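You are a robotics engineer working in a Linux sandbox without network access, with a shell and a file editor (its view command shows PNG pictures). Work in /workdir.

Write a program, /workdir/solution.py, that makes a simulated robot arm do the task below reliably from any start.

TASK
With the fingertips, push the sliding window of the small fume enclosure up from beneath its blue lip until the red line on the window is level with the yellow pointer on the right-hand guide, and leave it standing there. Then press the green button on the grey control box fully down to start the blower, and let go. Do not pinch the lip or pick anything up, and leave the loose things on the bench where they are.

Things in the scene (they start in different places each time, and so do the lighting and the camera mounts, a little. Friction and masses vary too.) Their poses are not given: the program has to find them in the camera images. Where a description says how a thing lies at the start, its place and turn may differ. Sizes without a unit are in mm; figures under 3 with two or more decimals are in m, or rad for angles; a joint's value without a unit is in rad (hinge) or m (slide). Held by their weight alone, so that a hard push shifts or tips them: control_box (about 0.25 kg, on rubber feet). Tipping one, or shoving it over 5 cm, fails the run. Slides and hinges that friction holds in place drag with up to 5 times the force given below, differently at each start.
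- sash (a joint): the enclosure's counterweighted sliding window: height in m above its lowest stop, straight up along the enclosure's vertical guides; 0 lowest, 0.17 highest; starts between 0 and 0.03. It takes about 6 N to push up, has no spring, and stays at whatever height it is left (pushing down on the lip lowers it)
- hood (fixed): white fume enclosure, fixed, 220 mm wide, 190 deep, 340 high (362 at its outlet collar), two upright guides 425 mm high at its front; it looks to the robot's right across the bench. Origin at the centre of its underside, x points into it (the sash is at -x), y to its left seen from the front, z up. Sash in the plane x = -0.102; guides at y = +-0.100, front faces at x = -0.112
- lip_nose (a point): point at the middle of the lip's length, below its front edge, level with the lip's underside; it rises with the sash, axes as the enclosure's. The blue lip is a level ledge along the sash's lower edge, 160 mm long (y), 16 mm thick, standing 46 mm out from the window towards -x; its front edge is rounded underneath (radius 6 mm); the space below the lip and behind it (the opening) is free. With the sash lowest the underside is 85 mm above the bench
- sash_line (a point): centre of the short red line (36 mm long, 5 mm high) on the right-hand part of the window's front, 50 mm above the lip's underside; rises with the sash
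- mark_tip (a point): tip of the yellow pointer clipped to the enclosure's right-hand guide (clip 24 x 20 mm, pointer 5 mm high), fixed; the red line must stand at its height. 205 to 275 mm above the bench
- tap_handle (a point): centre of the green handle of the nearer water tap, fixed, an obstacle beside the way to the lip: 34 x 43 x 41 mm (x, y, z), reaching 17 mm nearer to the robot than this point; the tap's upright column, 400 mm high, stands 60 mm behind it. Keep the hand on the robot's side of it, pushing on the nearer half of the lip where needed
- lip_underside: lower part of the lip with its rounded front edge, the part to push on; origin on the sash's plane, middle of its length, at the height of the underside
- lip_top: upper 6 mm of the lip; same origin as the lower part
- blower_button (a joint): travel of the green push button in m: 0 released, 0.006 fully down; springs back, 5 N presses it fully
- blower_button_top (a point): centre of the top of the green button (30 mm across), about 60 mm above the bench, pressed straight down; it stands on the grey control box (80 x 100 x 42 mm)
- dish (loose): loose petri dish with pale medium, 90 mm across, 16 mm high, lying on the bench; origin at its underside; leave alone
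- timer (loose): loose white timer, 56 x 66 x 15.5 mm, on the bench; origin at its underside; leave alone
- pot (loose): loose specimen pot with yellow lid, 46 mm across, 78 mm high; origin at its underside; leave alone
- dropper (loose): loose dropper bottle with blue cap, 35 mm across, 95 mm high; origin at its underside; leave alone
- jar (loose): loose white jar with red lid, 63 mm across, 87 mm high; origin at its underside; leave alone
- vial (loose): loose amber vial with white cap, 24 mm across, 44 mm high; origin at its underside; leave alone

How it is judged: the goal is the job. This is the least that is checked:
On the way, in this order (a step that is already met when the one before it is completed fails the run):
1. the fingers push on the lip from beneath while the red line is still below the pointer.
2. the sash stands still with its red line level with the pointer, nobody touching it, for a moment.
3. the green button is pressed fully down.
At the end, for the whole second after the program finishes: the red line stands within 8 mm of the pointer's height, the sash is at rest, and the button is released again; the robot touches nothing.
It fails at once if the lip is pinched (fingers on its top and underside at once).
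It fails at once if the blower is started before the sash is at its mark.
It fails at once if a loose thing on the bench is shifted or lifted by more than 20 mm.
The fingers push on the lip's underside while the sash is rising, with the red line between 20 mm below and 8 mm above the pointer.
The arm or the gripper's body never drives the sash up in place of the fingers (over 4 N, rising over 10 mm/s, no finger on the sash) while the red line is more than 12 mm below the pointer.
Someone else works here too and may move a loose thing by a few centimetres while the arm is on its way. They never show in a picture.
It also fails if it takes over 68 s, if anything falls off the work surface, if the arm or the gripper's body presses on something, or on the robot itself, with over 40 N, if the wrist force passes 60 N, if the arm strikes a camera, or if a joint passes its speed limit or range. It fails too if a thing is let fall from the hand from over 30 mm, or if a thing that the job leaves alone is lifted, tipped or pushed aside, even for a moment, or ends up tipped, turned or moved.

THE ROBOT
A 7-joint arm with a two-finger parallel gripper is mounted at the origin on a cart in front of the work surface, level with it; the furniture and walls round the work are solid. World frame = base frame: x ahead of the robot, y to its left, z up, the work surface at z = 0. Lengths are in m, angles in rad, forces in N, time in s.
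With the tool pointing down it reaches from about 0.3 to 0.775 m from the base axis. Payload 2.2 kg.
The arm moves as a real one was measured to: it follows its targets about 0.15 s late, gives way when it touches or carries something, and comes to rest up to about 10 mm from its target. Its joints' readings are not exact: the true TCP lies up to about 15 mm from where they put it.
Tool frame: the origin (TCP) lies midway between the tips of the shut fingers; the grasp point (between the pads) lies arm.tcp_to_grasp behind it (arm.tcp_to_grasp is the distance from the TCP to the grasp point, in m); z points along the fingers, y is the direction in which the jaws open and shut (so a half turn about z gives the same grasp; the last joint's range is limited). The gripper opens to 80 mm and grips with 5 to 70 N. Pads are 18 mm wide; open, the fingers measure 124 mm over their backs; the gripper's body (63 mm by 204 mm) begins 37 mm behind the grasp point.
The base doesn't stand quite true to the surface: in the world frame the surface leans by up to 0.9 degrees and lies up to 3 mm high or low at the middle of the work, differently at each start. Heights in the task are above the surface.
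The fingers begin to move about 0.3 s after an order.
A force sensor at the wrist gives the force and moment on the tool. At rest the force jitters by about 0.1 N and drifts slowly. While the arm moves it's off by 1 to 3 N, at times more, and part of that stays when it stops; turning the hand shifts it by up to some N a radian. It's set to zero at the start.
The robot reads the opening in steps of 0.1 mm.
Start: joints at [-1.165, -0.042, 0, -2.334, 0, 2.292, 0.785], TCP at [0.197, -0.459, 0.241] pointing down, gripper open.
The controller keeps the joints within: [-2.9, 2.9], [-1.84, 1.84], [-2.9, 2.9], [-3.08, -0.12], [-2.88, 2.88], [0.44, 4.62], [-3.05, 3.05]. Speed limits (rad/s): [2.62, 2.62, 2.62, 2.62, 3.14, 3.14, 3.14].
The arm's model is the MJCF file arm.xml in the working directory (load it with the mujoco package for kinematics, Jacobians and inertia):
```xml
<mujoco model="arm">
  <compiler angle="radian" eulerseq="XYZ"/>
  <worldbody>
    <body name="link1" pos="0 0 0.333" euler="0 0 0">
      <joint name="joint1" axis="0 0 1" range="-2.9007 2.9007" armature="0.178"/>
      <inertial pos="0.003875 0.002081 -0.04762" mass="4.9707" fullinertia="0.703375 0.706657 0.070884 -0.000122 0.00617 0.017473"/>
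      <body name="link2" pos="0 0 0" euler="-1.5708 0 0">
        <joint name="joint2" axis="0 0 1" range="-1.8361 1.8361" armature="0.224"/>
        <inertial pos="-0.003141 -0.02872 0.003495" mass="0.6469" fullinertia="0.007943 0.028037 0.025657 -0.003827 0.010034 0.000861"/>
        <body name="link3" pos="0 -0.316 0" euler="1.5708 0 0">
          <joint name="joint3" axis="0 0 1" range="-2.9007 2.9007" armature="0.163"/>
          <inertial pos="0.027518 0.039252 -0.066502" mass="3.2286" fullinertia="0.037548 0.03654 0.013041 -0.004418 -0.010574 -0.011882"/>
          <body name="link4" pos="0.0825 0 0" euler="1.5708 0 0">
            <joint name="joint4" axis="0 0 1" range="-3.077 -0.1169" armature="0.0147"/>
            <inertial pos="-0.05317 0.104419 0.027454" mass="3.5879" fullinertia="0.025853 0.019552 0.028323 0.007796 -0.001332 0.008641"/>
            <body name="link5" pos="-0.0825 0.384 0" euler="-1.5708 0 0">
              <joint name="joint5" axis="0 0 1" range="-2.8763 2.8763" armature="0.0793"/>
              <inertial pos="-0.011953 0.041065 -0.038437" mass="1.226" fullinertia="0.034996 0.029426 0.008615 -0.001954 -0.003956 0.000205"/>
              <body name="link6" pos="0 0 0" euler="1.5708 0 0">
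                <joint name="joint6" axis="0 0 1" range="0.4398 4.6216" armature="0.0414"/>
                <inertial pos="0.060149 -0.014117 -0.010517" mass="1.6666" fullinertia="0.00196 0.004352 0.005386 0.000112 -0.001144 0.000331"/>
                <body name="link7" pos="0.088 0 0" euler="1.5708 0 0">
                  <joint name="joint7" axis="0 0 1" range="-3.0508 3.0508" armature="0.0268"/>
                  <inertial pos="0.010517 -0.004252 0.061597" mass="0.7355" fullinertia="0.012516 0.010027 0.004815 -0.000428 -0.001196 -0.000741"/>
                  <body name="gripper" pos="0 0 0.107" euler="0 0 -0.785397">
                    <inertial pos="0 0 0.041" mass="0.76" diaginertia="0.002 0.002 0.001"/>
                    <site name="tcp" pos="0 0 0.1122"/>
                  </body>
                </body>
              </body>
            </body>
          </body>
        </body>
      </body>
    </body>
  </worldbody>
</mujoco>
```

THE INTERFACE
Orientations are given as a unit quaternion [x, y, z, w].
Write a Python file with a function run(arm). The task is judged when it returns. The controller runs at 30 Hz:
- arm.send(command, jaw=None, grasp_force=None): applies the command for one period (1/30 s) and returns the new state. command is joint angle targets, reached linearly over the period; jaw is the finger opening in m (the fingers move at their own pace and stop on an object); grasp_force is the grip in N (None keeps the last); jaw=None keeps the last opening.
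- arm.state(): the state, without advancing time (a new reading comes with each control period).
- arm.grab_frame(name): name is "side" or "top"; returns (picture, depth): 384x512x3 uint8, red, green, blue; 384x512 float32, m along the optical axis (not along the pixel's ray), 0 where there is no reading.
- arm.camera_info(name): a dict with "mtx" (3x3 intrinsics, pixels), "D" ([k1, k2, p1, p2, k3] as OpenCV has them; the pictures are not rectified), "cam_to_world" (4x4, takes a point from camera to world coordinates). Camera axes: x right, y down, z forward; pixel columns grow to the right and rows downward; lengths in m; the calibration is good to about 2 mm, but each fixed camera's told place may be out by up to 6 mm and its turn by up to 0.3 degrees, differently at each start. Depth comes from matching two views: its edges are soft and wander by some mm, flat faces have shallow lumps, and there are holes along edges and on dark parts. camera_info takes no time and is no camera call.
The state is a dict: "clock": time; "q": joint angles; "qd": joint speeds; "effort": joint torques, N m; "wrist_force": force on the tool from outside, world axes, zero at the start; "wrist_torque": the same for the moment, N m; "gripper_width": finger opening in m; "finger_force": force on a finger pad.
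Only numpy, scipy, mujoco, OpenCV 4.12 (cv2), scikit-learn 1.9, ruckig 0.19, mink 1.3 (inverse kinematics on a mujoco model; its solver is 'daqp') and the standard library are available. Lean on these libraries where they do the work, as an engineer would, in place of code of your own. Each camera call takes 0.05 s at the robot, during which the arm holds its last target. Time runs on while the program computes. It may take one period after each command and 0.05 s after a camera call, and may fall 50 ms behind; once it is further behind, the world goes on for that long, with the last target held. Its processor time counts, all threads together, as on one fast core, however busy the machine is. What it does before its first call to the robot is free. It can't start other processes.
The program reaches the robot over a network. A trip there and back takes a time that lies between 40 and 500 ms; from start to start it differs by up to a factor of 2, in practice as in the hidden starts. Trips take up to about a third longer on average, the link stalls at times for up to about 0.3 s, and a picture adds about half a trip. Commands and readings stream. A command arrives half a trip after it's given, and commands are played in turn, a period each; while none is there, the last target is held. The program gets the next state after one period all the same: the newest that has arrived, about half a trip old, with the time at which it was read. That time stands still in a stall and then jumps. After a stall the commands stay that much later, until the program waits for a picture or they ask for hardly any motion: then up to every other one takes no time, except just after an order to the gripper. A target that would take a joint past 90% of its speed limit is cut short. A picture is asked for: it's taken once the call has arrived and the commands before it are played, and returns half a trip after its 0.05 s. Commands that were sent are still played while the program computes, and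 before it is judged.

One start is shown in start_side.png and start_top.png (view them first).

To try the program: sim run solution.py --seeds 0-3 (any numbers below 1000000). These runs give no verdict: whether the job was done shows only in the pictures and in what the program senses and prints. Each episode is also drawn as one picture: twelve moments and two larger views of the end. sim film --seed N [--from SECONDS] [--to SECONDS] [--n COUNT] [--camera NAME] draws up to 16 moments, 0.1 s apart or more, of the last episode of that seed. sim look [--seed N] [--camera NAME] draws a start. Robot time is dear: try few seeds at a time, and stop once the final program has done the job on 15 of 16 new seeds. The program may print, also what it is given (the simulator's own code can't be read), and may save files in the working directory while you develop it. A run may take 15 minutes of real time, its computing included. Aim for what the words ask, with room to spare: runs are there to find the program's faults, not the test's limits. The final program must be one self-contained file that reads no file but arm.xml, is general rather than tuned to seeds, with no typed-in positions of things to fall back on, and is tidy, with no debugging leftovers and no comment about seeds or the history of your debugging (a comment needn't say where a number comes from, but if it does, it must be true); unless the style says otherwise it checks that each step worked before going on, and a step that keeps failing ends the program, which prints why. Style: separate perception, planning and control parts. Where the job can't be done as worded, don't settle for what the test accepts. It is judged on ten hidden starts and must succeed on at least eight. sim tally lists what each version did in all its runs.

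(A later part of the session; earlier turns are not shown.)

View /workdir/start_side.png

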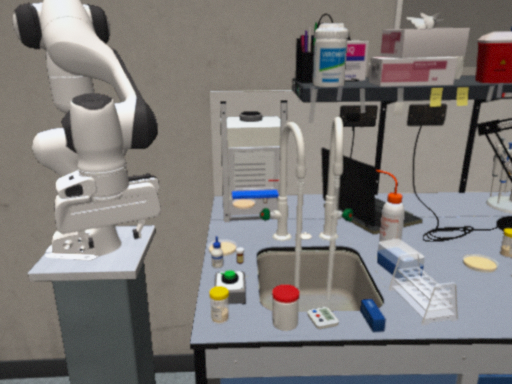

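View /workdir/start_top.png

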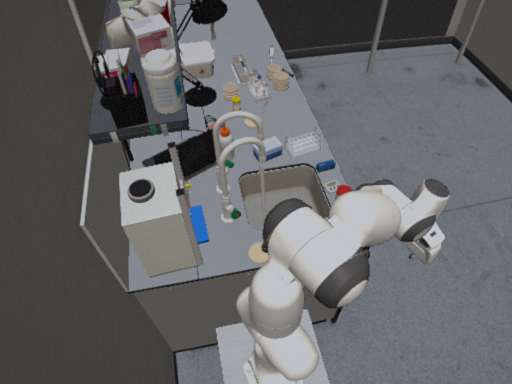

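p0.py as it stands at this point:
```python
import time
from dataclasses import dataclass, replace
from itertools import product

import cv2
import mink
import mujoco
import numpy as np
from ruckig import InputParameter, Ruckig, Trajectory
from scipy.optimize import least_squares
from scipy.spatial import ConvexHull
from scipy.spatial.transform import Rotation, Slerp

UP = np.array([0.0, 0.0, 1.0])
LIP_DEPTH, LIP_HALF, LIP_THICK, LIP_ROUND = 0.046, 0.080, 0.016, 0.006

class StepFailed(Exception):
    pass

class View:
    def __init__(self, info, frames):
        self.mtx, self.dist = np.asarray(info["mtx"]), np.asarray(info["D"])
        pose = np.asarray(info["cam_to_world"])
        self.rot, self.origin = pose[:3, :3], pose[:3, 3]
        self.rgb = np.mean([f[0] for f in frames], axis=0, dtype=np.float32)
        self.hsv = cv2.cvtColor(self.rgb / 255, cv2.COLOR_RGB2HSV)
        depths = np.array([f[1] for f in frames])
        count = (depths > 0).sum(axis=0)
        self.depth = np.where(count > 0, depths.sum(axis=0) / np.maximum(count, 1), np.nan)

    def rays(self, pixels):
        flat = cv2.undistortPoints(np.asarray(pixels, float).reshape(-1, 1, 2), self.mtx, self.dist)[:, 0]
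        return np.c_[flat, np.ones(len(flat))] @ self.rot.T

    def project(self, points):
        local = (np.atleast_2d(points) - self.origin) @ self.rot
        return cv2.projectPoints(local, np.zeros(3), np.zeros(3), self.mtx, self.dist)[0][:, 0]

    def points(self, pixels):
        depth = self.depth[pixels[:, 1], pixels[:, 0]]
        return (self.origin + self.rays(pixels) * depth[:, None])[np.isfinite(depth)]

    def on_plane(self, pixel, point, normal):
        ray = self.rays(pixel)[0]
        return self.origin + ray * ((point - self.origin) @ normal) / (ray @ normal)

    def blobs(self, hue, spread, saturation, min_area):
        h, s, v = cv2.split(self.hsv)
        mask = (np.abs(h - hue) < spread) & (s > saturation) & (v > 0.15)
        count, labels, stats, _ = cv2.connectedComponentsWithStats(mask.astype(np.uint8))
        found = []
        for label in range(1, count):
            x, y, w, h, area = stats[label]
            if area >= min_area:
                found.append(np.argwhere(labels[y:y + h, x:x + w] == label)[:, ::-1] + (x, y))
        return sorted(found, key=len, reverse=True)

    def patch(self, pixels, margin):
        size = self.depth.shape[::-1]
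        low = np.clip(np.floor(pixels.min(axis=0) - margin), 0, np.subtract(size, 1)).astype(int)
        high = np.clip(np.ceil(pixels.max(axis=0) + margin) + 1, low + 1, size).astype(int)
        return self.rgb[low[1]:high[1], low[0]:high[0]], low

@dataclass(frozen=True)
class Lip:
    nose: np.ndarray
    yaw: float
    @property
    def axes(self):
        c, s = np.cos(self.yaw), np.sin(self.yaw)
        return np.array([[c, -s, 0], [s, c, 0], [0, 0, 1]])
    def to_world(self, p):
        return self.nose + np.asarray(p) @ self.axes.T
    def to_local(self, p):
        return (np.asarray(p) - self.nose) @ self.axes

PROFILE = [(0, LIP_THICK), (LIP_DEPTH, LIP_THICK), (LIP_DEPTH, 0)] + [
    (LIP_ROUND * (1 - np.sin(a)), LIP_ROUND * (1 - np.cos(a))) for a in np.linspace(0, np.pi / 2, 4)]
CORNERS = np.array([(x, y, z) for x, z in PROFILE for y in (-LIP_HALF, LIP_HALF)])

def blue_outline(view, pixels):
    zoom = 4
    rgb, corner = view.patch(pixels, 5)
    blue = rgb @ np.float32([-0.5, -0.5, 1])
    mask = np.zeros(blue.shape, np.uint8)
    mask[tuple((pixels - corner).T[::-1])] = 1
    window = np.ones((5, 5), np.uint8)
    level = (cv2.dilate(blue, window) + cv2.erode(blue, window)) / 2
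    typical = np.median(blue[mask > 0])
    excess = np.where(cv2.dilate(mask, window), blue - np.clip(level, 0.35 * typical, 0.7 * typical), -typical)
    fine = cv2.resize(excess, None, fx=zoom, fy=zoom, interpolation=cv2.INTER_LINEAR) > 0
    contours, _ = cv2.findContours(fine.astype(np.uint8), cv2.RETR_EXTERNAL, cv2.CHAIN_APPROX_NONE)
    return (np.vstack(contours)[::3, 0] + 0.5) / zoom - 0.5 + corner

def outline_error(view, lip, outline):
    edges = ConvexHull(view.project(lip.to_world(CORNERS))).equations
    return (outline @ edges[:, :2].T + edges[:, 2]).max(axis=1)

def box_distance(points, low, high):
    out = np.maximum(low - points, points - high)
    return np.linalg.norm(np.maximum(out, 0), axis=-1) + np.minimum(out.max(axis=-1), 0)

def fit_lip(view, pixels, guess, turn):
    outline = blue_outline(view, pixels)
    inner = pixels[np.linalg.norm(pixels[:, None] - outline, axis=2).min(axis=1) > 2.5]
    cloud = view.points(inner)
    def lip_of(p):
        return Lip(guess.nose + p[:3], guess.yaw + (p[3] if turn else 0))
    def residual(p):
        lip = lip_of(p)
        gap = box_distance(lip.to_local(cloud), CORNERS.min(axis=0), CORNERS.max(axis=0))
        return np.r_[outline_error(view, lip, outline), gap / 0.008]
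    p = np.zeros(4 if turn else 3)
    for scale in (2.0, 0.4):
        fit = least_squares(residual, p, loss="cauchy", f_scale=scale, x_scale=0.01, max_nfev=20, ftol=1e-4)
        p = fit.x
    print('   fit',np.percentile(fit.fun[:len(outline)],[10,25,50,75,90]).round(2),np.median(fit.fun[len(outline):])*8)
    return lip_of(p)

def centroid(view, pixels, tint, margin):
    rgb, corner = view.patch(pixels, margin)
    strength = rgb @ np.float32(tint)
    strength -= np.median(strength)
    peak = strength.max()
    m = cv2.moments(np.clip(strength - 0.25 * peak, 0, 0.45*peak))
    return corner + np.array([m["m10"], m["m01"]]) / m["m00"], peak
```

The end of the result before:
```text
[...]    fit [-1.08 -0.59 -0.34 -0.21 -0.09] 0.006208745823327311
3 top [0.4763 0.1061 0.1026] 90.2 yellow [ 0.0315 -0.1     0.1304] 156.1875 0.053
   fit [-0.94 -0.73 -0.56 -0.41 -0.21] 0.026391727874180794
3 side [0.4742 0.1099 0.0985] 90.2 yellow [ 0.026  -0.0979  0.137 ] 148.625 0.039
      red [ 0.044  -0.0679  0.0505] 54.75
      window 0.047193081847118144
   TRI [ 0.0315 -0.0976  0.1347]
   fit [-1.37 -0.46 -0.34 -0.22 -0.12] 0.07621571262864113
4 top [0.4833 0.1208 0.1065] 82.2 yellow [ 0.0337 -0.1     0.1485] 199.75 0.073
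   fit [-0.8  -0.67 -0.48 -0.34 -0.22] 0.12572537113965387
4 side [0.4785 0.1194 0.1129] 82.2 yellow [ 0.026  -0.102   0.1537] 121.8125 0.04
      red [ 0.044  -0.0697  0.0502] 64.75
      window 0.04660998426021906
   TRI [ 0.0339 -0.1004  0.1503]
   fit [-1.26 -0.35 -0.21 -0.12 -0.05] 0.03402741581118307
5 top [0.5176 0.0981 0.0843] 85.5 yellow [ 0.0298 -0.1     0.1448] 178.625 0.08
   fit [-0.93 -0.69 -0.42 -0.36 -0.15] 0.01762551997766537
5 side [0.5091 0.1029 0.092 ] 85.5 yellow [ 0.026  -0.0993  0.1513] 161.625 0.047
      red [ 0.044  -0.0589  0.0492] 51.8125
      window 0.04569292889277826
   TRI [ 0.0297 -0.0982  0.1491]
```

```bash
cd /workdir; python - <<'E'
s=open('p0.py').read()
s=s.replace("return self.rgb[low[1]:high[1], low[0]:high[0]], low","return (self.rgb[low[1]:high[1], low[0]:high[0]] / 255) ** 2.2, low")
s=s.replace("    def lip_of(p):","""    if turn:
        local = guess.to_local(np.array([view.on_plane(o, guess.nose + UP*LIP_THICK, UP) for o in outline]))
        c=local.mean(0);ax=np.linalg.svd(local-c,full_matrices=False)[2][1];ax*=np.sign(ax[0])
        outline = outline[(local-c)@ax < 0]
    def lip_of(p):""")
open('p0.py','w').write(s)
E
python t1.py
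```

```text
   fit [-1.3  -0.13 -0.03  0.06  0.14] -0.03816054010682968
0 top [0.4842 0.1571 0.1088] 81.6 yellow [ 0.0286 -0.1     0.1406] 0.5264132 0.139
   fit [-2.61 -2.44 -0.24 -0.08  0.54] 103.27035887750412
0 side [0.4741 0.2978 0.0698] 81.6 yellow [ 0.026  -0.1101  0.1533] 0.45841426 0.054
      red [ 0.044  -0.0751  0.0429] 0.17313409
      window -0.08954093059482923
   TRI [ 0.03   -0.1044  0.1468]
   fit [-0.41 -0.1  -0.01  0.07  0.13] -0.13326643254060744
1 top [0.4923 0.1301 0.0958] 95.7 yellow [ 0.0275 -0.1     0.1603] 0.6180489 0.073
   fit [-0.83 -0.66 -0.39 -0.22 -0.09] 0.35019585438877954
1 side [0.4887 0.1202 0.1001] 95.7 yellow [ 0.026  -0.1038  0.1634] 0.4470904 0.032
      red [ 0.044  -0.069   0.0482] 0.22228265
      window 0.0498690416133368
   TRI [ 0.0276 -0.1023  0.1613]
   fit [-1.34 -0.15 -0.04  0.08  0.17] -0.06602424931950734
2 top [0.4513 0.0778 0.0978] 82.8 yellow [ 0.0283 -0.1     0.1218] 0.57366884 0.059
   fit [-2.01 -0.65 -0.16  0.09  0.71] 230.59279834922856
2 side [0.4358 0.3117 0.0129] 82.8 yellow [ 0.026  -0.1164  0.1465] 0.50674593 0.057
      red [ 0.044  -0.079   0.0551] 0.18696937
      window -0.18495974820217687
   TRI [ 0.0311 -0.1058  0.1354]
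   fit [-1.25 -0.1  -0.04  0.06  0.14] -0.008255154066369452
3 top [0.4801 0.1063 0.1028] 90.3 yellow [ 0.0303 -0.1     0.1294] 0.5428939 0.058
   fit [-2.7  -2.41 -0.31  0.04  1.23] 126.91173183568696
3 side [0.4781 0.286  0.044 ] 90.3 yellow [ 0.026  -0.1104  0.1434] 0.4702139 0.05
      red [ 0.044  -0.0765  0.0452] 0.1260641
      window -0.12868848644092118
   TRI [ 0.0312 -0.1049  0.1362]
   fit [-1.53 -0.11 -0.01  0.06  0.11] 0.01852115806719179
4 top [0.4873 0.1212 0.1066] 82.1 yellow [ 0.0321 -0.1     0.1469] 0.5898062 0.055
   fit [-3.03 -2.88 -0.32 -0.05  0.19] 36.86318368423378
4 side [0.4811 0.1713 0.1036] 82.1 yellow [ 0.026  -0.1037  0.1499] 0.42420322 0.05
      red [ 0.044  -0.0711  0.0419] 0.19198164
      window -0.005062278252371983
   TRI [ 0.0326 -0.1022  0.1468]
   fit [-0.94 -0.12 -0.02  0.06  0.13] -0.04093362122654931
5 top [0.5211 0.0983 0.0844] 85.5 yellow [ 0.0279 -0.1     0.1429] 0.50518525 0.053
   fit [-2.05 -1.98 -1.22 -0.22  0.28] -1.3016731102754724
5 side [0.5105 0.1147 0.0937] 85.5 yellow [ 0.026  -0.0986  0.1485] 0.48298585 0.036
      red [ 0.044  -0.0583  0.0434] 0.1315661
      window 0.0339364969528661
   TRI [ 0.0278 -0.0977  0.1472]
```

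```bash
cd /workdir; python - <<'E'
s=open('p0.py').read()
a=s.index("    blue = rgb @");b=s.index("    fine = cv2")
s=s[:a]+"""    red = np.ascontiguousarray(rgb[..., 0])
    mask = np.zeros(red.shape, np.uint8)
    mask[tuple((pixels - corner).T[::-1])] = 1
    near = cv2.dilate(mask, np.ones((3, 3), np.uint8))
    far = cv2.dilate(mask, np.ones((5, 5), np.uint8))
    ring = np.float32(far - near)
    behind = cv2.blur(red * ring, (5, 5)) / np.maximum(cv2.blur(ring, (5, 5)), 1e-3)
    excess = 0.5 - (red - np.median(red[mask > 0])) / np.maximum(behind, 0.02)
    excess[far == 0] = -0.5
"""+s[b:]
s=s.replace("for scale in (2.0, 0.4)","for scale in (1.5, 0.4)")
open('p0.py','w').write(s)
E
python t1.py
```

```text
   fit [-0.36 -0.19 -0.04  0.06  0.14] 0.025454289039675282
0 top [0.4747 0.1577 0.1088] 81.6 yellow [ 0.0272 -0.1     0.1514] 0.5264132 0.144
   fit [-0.31 -0.25 -0.01  0.27  0.33] -0.22928590714850883
0 side [0.4715 0.1602 0.1065] 81.6 yellow [ 0.026  -0.1008  0.1508] 0.45841426 0.047
      red [ 0.044  -0.0686  0.0493] 0.17078874
      window 0.04642260348616829
   TRI [ 0.0274 -0.1007  0.1505]
   fit [-0.37 -0.16 -0.05  0.07  0.17] -0.10375925055636226
1 top [0.4844 0.1293 0.0958] 95.6 yellow [ 0.028  -0.1     0.1691] 0.6180489 0.05
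   fit [-0.52 -0.3  -0.04  0.24  0.47] 0.35427408522405873
1 side [0.4909 0.1199 0.0995] 95.6 yellow [ 0.026  -0.1015  0.1642] 0.4470904 0.028
      red [ 0.044  -0.0667  0.049 ] 0.22228265
      window 0.050432423958378436
   TRI [ 0.0278 -0.1026  0.1645]
   fit [-0.16 -0.11 -0.02  0.05  0.13] -0.03589407169558856
2 top [0.4442 0.078  0.0979] 82.8 yellow [ 0.0281 -0.1     0.1302] 0.57366884 0.051
   fit [-0.45 -0.25 -0.05  0.13  0.37] 0.2418521382412664
2 side [0.44   0.0786 0.0985] 82.8 yellow [ 0.026  -0.0999  0.1294] 0.50674593 0.031
      red [ 0.044  -0.0676  0.0501] 0.18730755
      window 0.04544808940101562
   TRI [ 0.028  -0.1001  0.1292]
   fit [-0.19 -0.08  0.03  0.05  0.17] -0.05717820656102324
3 top [0.4721 0.106  0.1027] 90.2 yellow [ 0.0305 -0.1     0.1383] 0.5428939 0.052
   fit [-0.31 -0.2  -0.08  0.05  0.24] 0.19461986195484782
3 side [0.4744 0.1099 0.0982] 90.2 yellow [ 0.026  -0.0975  0.1389] 0.4702139 0.041
      red [ 0.044  -0.0675  0.0508] 0.12636183
      window 0.04731230419982159
   TRI [ 0.0303 -0.0987  0.1384]
   fit [-0.2  -0.14 -0.05  0.06  0.17] 0.04235026886094395
4 top [0.4774 0.1218 0.1066] 82.4 yellow [ 0.0307 -0.1     0.1583] 0.5898062 0.067
   fit [-0.35 -0.21 -0.09  0.07  0.25] 0.10119757512701277
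4 side [0.4786 0.119  0.1128] 82.4 yellow [ 0.026  -0.1019  0.1551] 0.42420322 0.038
      red [ 0.044  -0.0705  0.0507] 0.190471
      window 0.04710422741858471
   TRI [ 0.031  -0.1023  0.1544]
   fit [-0.23 -0.13 -0.03  0.08  0.15] 0.03707869364573402
5 top [0.5112 0.0985 0.0843] 85.3 yellow [ 0.0279 -0.1     0.1536] 0.50518525 0.051
   fit [-0.36 -0.11  0.04  0.13  0.41] -0.07014552175971284
5 side [0.508  0.1033 0.0921] 85.3 yellow [ 0.026  -0.0999  0.1533] 0.48298585 0.035
      red [ 0.044  -0.0598  0.049 ] 0.1286603
      window 0.04534474716944489
   TRI [ 0.0279 -0.1001  0.153 ]
```

```bash
cd /workdir; cat p0.py > ex1.py; cat >> ex1.py <<'E'
import pickle
np.set_printoptions(precision=4,suppress=True,linewidth=200)
class Kin:
    def __init__(self):
        self.model = mujoco.MjModel.from_xml_path("arm.xml")
        self.config = mink.Configuration(self.model)
        self.task = mink.FrameTask("tcp", "site", position_cost=1.0, orientation_cost=0.3)
        self.elbow = mink.PostureTask(self.model, cost=[0, 0, 0.01, 0, 0, 0, 0])
        self.elbow.set_target(np.zeros(7))
        self.limits = [mink.ConfigurationLimit(self.model)]
    def fk(self, q):
        self.config.update(q)
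        s = self.config.data.site("tcp")
        return s.xpos.copy(), s.xmat.reshape(3, 3).copy()
    def ik(self, pos, rot, q, n=40):
        self.config.update(q)
        self.task.set_target(mink.SE3.from_rotation_and_translation(mink.SO3.from_matrix(rot), pos))
        for _ in range(n):
            v = mink.solve_ik(self.config, [self.task, self.elbow], 1.0, "daqp", damping=1e-6, limits=self.limits)
            self.config.integrate_inplace(v, min(1, 0.3 / max(abs(v).max(), 1e-9)))
            if abs(v).max() < 1e-3: break
        return self.config.q
def prof(a,b,v,acc):
    n=len(a);i=InputParameter(n);i.current_position=list(a);i.target_position=list(b)
    i.max_velocity=[v]*n;i.max_acceleration=[acc]*n;i.max_jerk=[acc*6]*n
    t=Trajectory(n);Ruckig(n).calculate(i,t)
    return [np.array(t.at_time(min(x,t.duration))[0]) for x in np.arange(1/30,t.duration+1/30,1/30)]
def run(arm):
    K=Kin();log=[];shots={}
    def look(n,tag):
        o={}
        for c in('top','side'):
            fr=[arm.grab_frame(c) for _ in range(n)];o[c]=dict(info=arm.camera_info(c),frames=fr)
        o['state']=arm.state();shots[tag]=o
        return [View(o[c]['info'],o[c]['frames']) for c in('top','side')]
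    Q=[arm.state()['q']]
    def send(q):
        s=arm.send(q,jaw=0,grasp_force=40);Q[0]=q;log.append((q,s))
    def hold(n):
        for _ in range(n):send(Q[0])
        s=arm.state();print(s['clock'],'err',K.fk(s['q'])[0]-K.fk(Q[0])[0],s['q']-Q[0],s['wrist_force'])
    def mj(q):
        for x in prof(Q[0],q,1.4,2.5):send(x)
    def ml(p,R,v):
        for x in prof(K.fk(Q[0])[0],p,v,.4):send(K.ik(x,R,Q[0]))
    top,side=look(2,'start')
    for b in top.blobs(218,22,.6,100):
        m=np.median(top.points(b),0)
        if .07<m[2]<.16 and m[0]<.8:break
    lip=fit_lip(top,b,Lip(m-[0,.023,.016],np.pi/2),True)
    for b in side.blobs(140,30,.5,30):
        btn=np.median(side.points(b),0)
        if .04<btn[2]<.075:break
    a,t=np.radians([28,18])
    z=np.array([np.sin(a)*np.cos(t),np.cos(a)*np.cos(t),-np.sin(t)]);y=np.array([np.cos(a),-np.sin(a),0]);R=np.c_[np.cross(y,z),y,z]
    p=lip.to_world([-.035,.10,-.02]);h=np.r_[p[:2],.19]
    q=K.ik(h,R,np.array([-.2,0,0,-2.7,1.7,1.9,-2]));print(q,lip,btn)
    mj(q);hold(15);hold(15);look(2,'hover')
    ml(p,R,.1);hold(15);hold(15);look(2,'low')
    ml(h,R,.04);hold(15)
    R=np.array([[0,1,0],[1,0,0],[0,0,-1.]])
    q=K.ik(np.r_[btn[:2],.2],R,np.array([-.6,0,0,-2.3,0,2.3,-1.4]));mj(q)
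    ml(btn+UP*.04,R,.12);hold(15);hold(15);look(2,'btn')
    pickle.dump((shots,log),open('data/e_%d.pkl'%(int(side.origin[0]*1e7)%100000),'wb'))
E
sim run ex1.py --seeds 1-3; ls pics data
```

```text
seed 1: ran (19.77 s)
  peaks (forces smoothed over 0.04 s; joint_speed as a share of its limit): {'wrist_N': 1.92, 'joint_speed': 0.45}
  printed:
       fit [-0.38 -0.16 -0.04  0.07  0.17] -0.021512309443236233
    [-0.2207 -0.098   0.     -2.8388  1.6916  1.9636 -1.9368] Lip(nose=array([0.4842, 0.1293, 0.0959]), yaw=np.float64(1.6684637848642638)) [ 0.4129 -0.3131  0.0592]
    4.1833 err [ 0.0015 -0.001  -0.0083] [-0.0089  0.0266  0.0151  0.0197 -0.023   0.019   0.0139] [-0.4529  0.5586  0.1022]
    4.6833 err [ 0.0013 -0.001  -0.0084] [-0.0089  0.0264  0.015   0.0192 -0.023   0.019   0.013 ] [-0.5827  0.8807 -0.1901]
    7.8333 err [-0.0038  0.0012 -0.0023] [ 0.0079 -0.0105  0.0039 -0.0031 -0.0153  0.0306  0.0192] [-0.2253  0.5305  0.527 ]
    8.3333 err [-0.0038  0.0012 -0.0023] [ 0.0079 -0.0105  0.0039 -0.0031 -0.0153  0.0306  0.0192] [-0.1213  0.4701  0.5847]
    13.025 err [ 0.0034  0.0009 -0.0034] [-0.0089  0.0332  0.0039  0.0123  0.0155 -0.0237 -0.0346] [-0.6505  0.5448  0.3256]
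    16.825 err [-0.003   0.0027 -0.0003] [ 0.0088 -0.0028 -0.0091  0.0005  0.0242 -0.0225 -0.0256] [-0.6762  1.257   0.2363]
    17.325 err [-0.003   0.0027 -0.0003] [ 0.0088 -0.0028 -0.0091  0.0005  0.0242 -0.0225 -0.0256] [-0.7133  1.4003  0.2133]
seed 2: ran (18.54 s)
  peaks (forces smoothed over 0.04 s; joint_speed as a share of its limit): {'wrist_N': 1.88, 'joint_speed': 0.45}
  printed:
       fit [-0.16 -0.09 -0.01  0.05  0.1 ] 0.050333307304334385
    [-0.3819 -0.1951 -0.     -2.9496  1.5467  1.9012 -1.9481] Lip(nose=array([0.4442, 0.0781, 0.0978]), yaw=np.float64(1.4459621580981976)) [ 0.4067 -0.3249  0.0577]
    3.9333 err [ 0.0007 -0.0013 -0.0077] [-0.0086  0.0285  0.0156  0.0194 -0.0226  0.0156  0.0115] [-0.3785  0.0394  0.5225]
    4.4333 err [ 0.0006 -0.0013 -0.0078] [-0.0086  0.0285  0.0156  0.019  -0.0226  0.0156  0.0107] [-0.2271 -0.1565  0.4935]
    7.3083 err [-0.0037 -0.     -0.0019] [-0.0045 -0.0106  0.011  -0.0038 -0.0164  0.0276  0.0179] [-0.6593  0.0357  0.5197]
    7.8083 err [-0.0037 -0.     -0.0019] [-0.0045 -0.0106  0.011  -0.0038 -0.0164  0.0276  0.0179] [-0.6959 -0.0338  0.2438]
    12.1667 err [ 0.0035 -0.002  -0.0063] [-0.0086  0.0316  0.011   0.0124  0.0168  0.0061 -0.0326] [-0.0627  0.0592 -0.0236]
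    15.8417 err [-0.0031  0.0028 -0.0003] [ 0.008  -0.003  -0.0085  0.0002  0.0243 -0.0224 -0.026 ] [-0.5522  0.2285  0.4759]
    16.3333 err [-0.0031  0.0028 -0.0003] [ 0.008  -0.003  -0.0085  0.0002  0.0243 -0.0224 -0.026 ] [-0.5881  0.4391  0.5743]
seed 3: ran (18.26 s)
  peaks (forces smoothed over 0.04 s; joint_speed as a share of its limit): {'wrist_N': 1.91, 'joint_speed': 0.45}
  printed:
       fit [-0.2  -0.08  0.01  0.05  0.17] 0.056250297346668865
    [-0.2851 -0.1273 -0.     -2.8736  1.6335  1.9383 -1.9402] Lip(nose=array([0.4725, 0.106 , 0.1023]), yaw=np.float64(1.5738883526044374)) [ 0.4036 -0.3359  0.0479]
    3.875 err [ 0.0013 -0.0011 -0.0081] [-0.0086  0.0271  0.0152  0.0195 -0.0229  0.0177  0.0129] [-0.6428 -0.2053 -0.7481]
    4.375 err [ 0.0011 -0.001  -0.0082] [-0.0086  0.0271  0.0152  0.0192 -0.0229  0.0177  0.0122] [-0.5584 -0.1485 -0.5941]
    7.1167 err [-0.0038  0.0008 -0.0022] [ 0.0028 -0.0106  0.0074 -0.0034 -0.0158  0.0298  0.0189] [-0.7421 -0.3403 -0.5757]
    7.6167 err [-0.0038  0.0008 -0.0022] [ 0.0028 -0.0106  0.0074 -0.0034 -0.0158  0.0298  0.0189] [-0.7925 -0.4702 -0.4966]
    11.8417 err [ 0.0035  0.0006 -0.0041] [-0.0086  0.0327  0.0074  0.0126  0.0162 -0.0143 -0.0337] [-0.6035 -0.1769 -0.9665]
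    15.675 err [-0.0032  0.003  -0.0001] [ 0.0085 -0.0042 -0.0087 -0.0012  0.0244 -0.022  -0.0257] [-0.1835 -0.4904 -0.5965]
    16.1667 err [-0.0032  0.003  -0.0001] [ 0.0085 -0.0042 -0.0087 -0.0012  0.0243 -0.022  -0.0257] [-0.0827 -0.5052 -0.5863]
seed 1 drawn, picture: /workdir/pics/film_9_1.png
seed 2 drawn, picture: /workdir/pics/film_9_2.png
seed 3 drawn, picture: /workdir/pics/film_9_3.png
3 run
data:
e_35268.pkl
e_77671.pkl
e_87104.pkl
s0.pkl
s1.pkl
s2.pkl
s3.pkl
s4.pkl
s5.pkl

pics:
a.png
b.png
film_9_1.png
film_9_2.png
film_9_3.png
```

```bash
cd /workdir; mv data/e_35268.pkl data/e1.pkl; mv data/e_87104.pkl data/e2.pkl; mv data/e_77671.pkl data/e3.pkl; cat > v4.py <<'E'
from ex1 import *
K=Kin();rows=[]
for s in(1,2,3):
    shots,log=pickle.load(open(f'data/e{s}.pkl','rb'));r=[]
    for tag in('hover','low','btn'):
        p,R=K.fk(shots[tag]['state']['q'])
        for c in('top','side'):
            v=View(shots[tag][c]['info'],shots[tag][c]['frames'])
            u=v.project(p)[0];o=u.astype(int)-50
            im=cv2.resize(v.rgb[o[1]:o[1]+100,o[0]:o[0]+100,::-1].astype(np.uint8),None,fx=5,fy=5,interpolation=2)
            for x in v.project(p+np.array([[0,0,0]]+list(product([-.0315,.0315],[-.102,.102],[-.046,-.112])))@R.T):
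                cv2.circle(im,tuple(((x-o+.5)*5).astype(int).tolist()),2,(0,0,255),-1)
            r.append(im)
    rows.append(r)
cv2.imwrite('pics/a.png',np.vstack([np.hstack(r[0::2]) for r in rows]))
cv2.imwrite('pics/b.png',np.vstack([np.hstack(r[1::2]) for r in rows]))
for q,s in log[100:320:4]:print(s['clock'],K.fk(q)[0],K.fk(s['q'])[0],s['wrist_force'].round(1))
E
python v4.py
```

View /workdir/pics/a.png

View /workdir/pics/b.png

View /workdir/pics/film_9_2.png

```text
4.0417 [0.3726 0.0707 0.19  ] [0.3737 0.0696 0.1818] [-0.5 -0.2 -0.6]
4.175 [0.3726 0.0707 0.19  ] [0.3737 0.0696 0.1818] [-0.6 -0.  -0.7]
4.3083 [0.3726 0.0707 0.19  ] [0.3737 0.0696 0.1818] [-0.6 -0.1 -0.6]
5.1833 [0.3726 0.0707 0.1899] [0.3737 0.0696 0.1818] [-0.7  0.1 -0.7]
5.3167 [0.3726 0.0707 0.1868] [0.3737 0.0696 0.1818] [-0.8 -0.1 -0.5]
5.45 [0.3726 0.0707 0.1773] [0.3735 0.0697 0.1817] [-0.3 -0.1 -0.4]
5.5833 [0.3726 0.0707 0.1642] [0.3723 0.07   0.1808] [ 0.1 -0.1 -0.4]
5.7167 [0.3726 0.0707 0.1508] [0.3696 0.0707 0.1762] [-0.5  0.8  1.2]
5.85 [0.3726 0.0707 0.1375] [0.3664 0.0713 0.165 ] [-1.  -0.4 -0.3]
5.9833 [0.3726 0.0707 0.1242] [0.3644 0.0713 0.151 ] [-1.1  0.2 -0.3]
6.1083 [0.3726 0.0707 0.1108] [0.3649 0.071  0.138 ] [ 0.  -0.6  0.4]
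6.25 [0.3726 0.0707 0.0976] [0.3655 0.0709 0.1236] [-0.9  0.5 -0. ]
6.3833 [0.3726 0.0707 0.0869] [0.3657 0.0711 0.1103] [-0.   0.3 -1. ]
6.5083 [0.3726 0.0707 0.0826] [0.3658 0.0713 0.0982] [-0.8 -0.7 -0.3]
6.65 [0.3726 0.0707 0.0823] [0.3663 0.0715 0.0865] [-0.2  0.9 -1.3]
6.7833 [0.3726 0.0707 0.0823] [0.3673 0.0717 0.0807] [ 0.1 -0.2 -1.1]
6.9167 [0.3726 0.0707 0.0823] [0.3684 0.0716 0.0799] [-0.2 -0.4 -0.4]
7.05 [0.3726 0.0707 0.0823] [0.3688 0.0715 0.0801] [-0.7 -0.3 -0.4]
7.1833 [0.3726 0.0707 0.0823] [0.3688 0.0715 0.0801] [-0.7 -0.3 -0.7]
7.3167 [0.3726 0.0707 0.0823] [0.3688 0.0715 0.0801] [-0.8 -0.4 -0.7]
7.45 [0.3726 0.0707 0.0823] [0.3688 0.0715 0.0801] [-0.7 -0.4 -0.5]
7.5833 [0.3726 0.0707 0.0823] [0.3688 0.0715 0.0801] [-0.7 -0.5 -0.6]
8.4667 [0.3726 0.0707 0.0827] [0.3688 0.0715 0.0801] [-0.8 -0.5 -0.6]
8.6 [0.3726 0.0707 0.0864] [0.3688 0.0715 0.0801] [-0.8 -0.5 -0.6]
8.7417 [0.3726 0.0707 0.0918] [0.3689 0.0716 0.0803] [-0.8 -0.2 -0.7]
8.875 [0.3726 0.0707 0.0971] [0.3695 0.0719 0.081 ] [-0.9 -0.5 -0.8]
9.0083 [0.3726 0.0707 0.1024] [0.3709 0.0719 0.0832] [ 0.1 -0.5 -1.1]
9.1417 [0.3726 0.0707 0.1078] [0.3738 0.0711 0.0876] [ 0.2 -0.7 -0.7]
9.275 [0.3726 0.0707 0.1131] [0.3752 0.0706 0.0929] [-1.1 -0.8 -0.8]
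9.4083 [0.3726 0.0707 0.1184] [0.3756 0.0705 0.0987] [-0.9 -0.5 -0.5]
9.5417 [0.3726 0.0707 0.1238] [0.376  0.0703 0.1045] [-0.1 -0.6 -0. ]
9.675 [0.3726 0.0707 0.1291] [0.3766 0.0701 0.1102] [-0.6 -0.9 -0.2]
9.8083 [0.3726 0.0707 0.1344] [0.3771 0.0699 0.1158] [-0.3 -0.2 -0.6]
9.9417 [0.3726 0.0707 0.1398] [0.3773 0.0699 0.1214] [-0.5 -0.7  0.1]
10.075 [0.3726 0.0707 0.1451] [0.3774 0.07   0.127 ] [ 0.1  0.7 -1. ]
10.2083 [0.3726 0.0707 0.1504] [0.3776 0.07   0.1327] [-0.3 -0.4 -0.6]
10.3417 [0.3726 0.0707 0.1558] [0.3776 0.0701 0.1383] [-0.8 -0.7 -0.9]
10.475 [0.3726 0.0707 0.1611] [0.3777 0.0702 0.1439] [-1.1 -0.4 -1. ]
10.6083 [0.3726 0.0707 0.1664] [0.3777 0.0703 0.1495] [-0.4 -0.8 -1.1]
10.7417 [0.3726 0.0707 0.1718] [0.3778 0.0703 0.1551] [-0.   0.1 -1.5]
10.875 [0.3726 0.0707 0.1771] [0.3778 0.0704 0.1607] [-0.3 -0.3 -0.6]
11.0083 [0.3726 0.0707 0.1824] [0.3779 0.0705 0.1662] [ 0.2 -0.1 -0.8]
11.1417 [0.3726 0.0707 0.1876] [0.3779 0.0705 0.1718] [-0.2 -0.4 -1.3]
11.275 [0.3726 0.0707 0.1899] [0.3779 0.0706 0.1774] [-0.6 -0.1 -1.4]
11.4083 [0.3726 0.0707 0.19  ] [0.3779 0.0707 0.1826] [-0.3  0.1 -0.7]
11.5417 [0.3726 0.0707 0.19  ] [0.3772 0.0709 0.1857] [-0.7 -0.2 -0.4]
11.675 [0.3726 0.0707 0.19  ] [0.3763 0.0712 0.1861] [-0.7 -0.4 -0.7]
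11.8083 [0.3726 0.0707 0.19  ] [0.3761 0.0712 0.1859] [-0.7 -0.2 -1. ]
11.9417 [0.3732 0.0692 0.1893] [0.3761 0.0712 0.1859] [-0.8 -0.2 -0.8]
12.075 [0.3806 0.0546 0.1862] [0.3761 0.0712 0.1859] [-0.6 -0.4 -0.9]
12.2 [0.3913 0.0321 0.1843] [0.3761 0.07   0.185 ] [-1.3  0.5 -0.5]
12.3417 [0.396  0.0088 0.1803] [0.3821 0.0551 0.1837] [-1.2 -0.1 -0.6]
12.475 [ 0.3949 -0.017   0.1738] [0.392  0.0307 0.1857] [-0.9 -1.3 -0.4]
12.6083 [ 0.3911 -0.0474  0.167 ] [0.3955 0.0058 0.1846] [-0.  -0.7 -0.9]
12.7417 [ 0.3879 -0.0825  0.1621] [ 0.393  -0.0202  0.1787] [ 0.6  0.9 -1.2]
```

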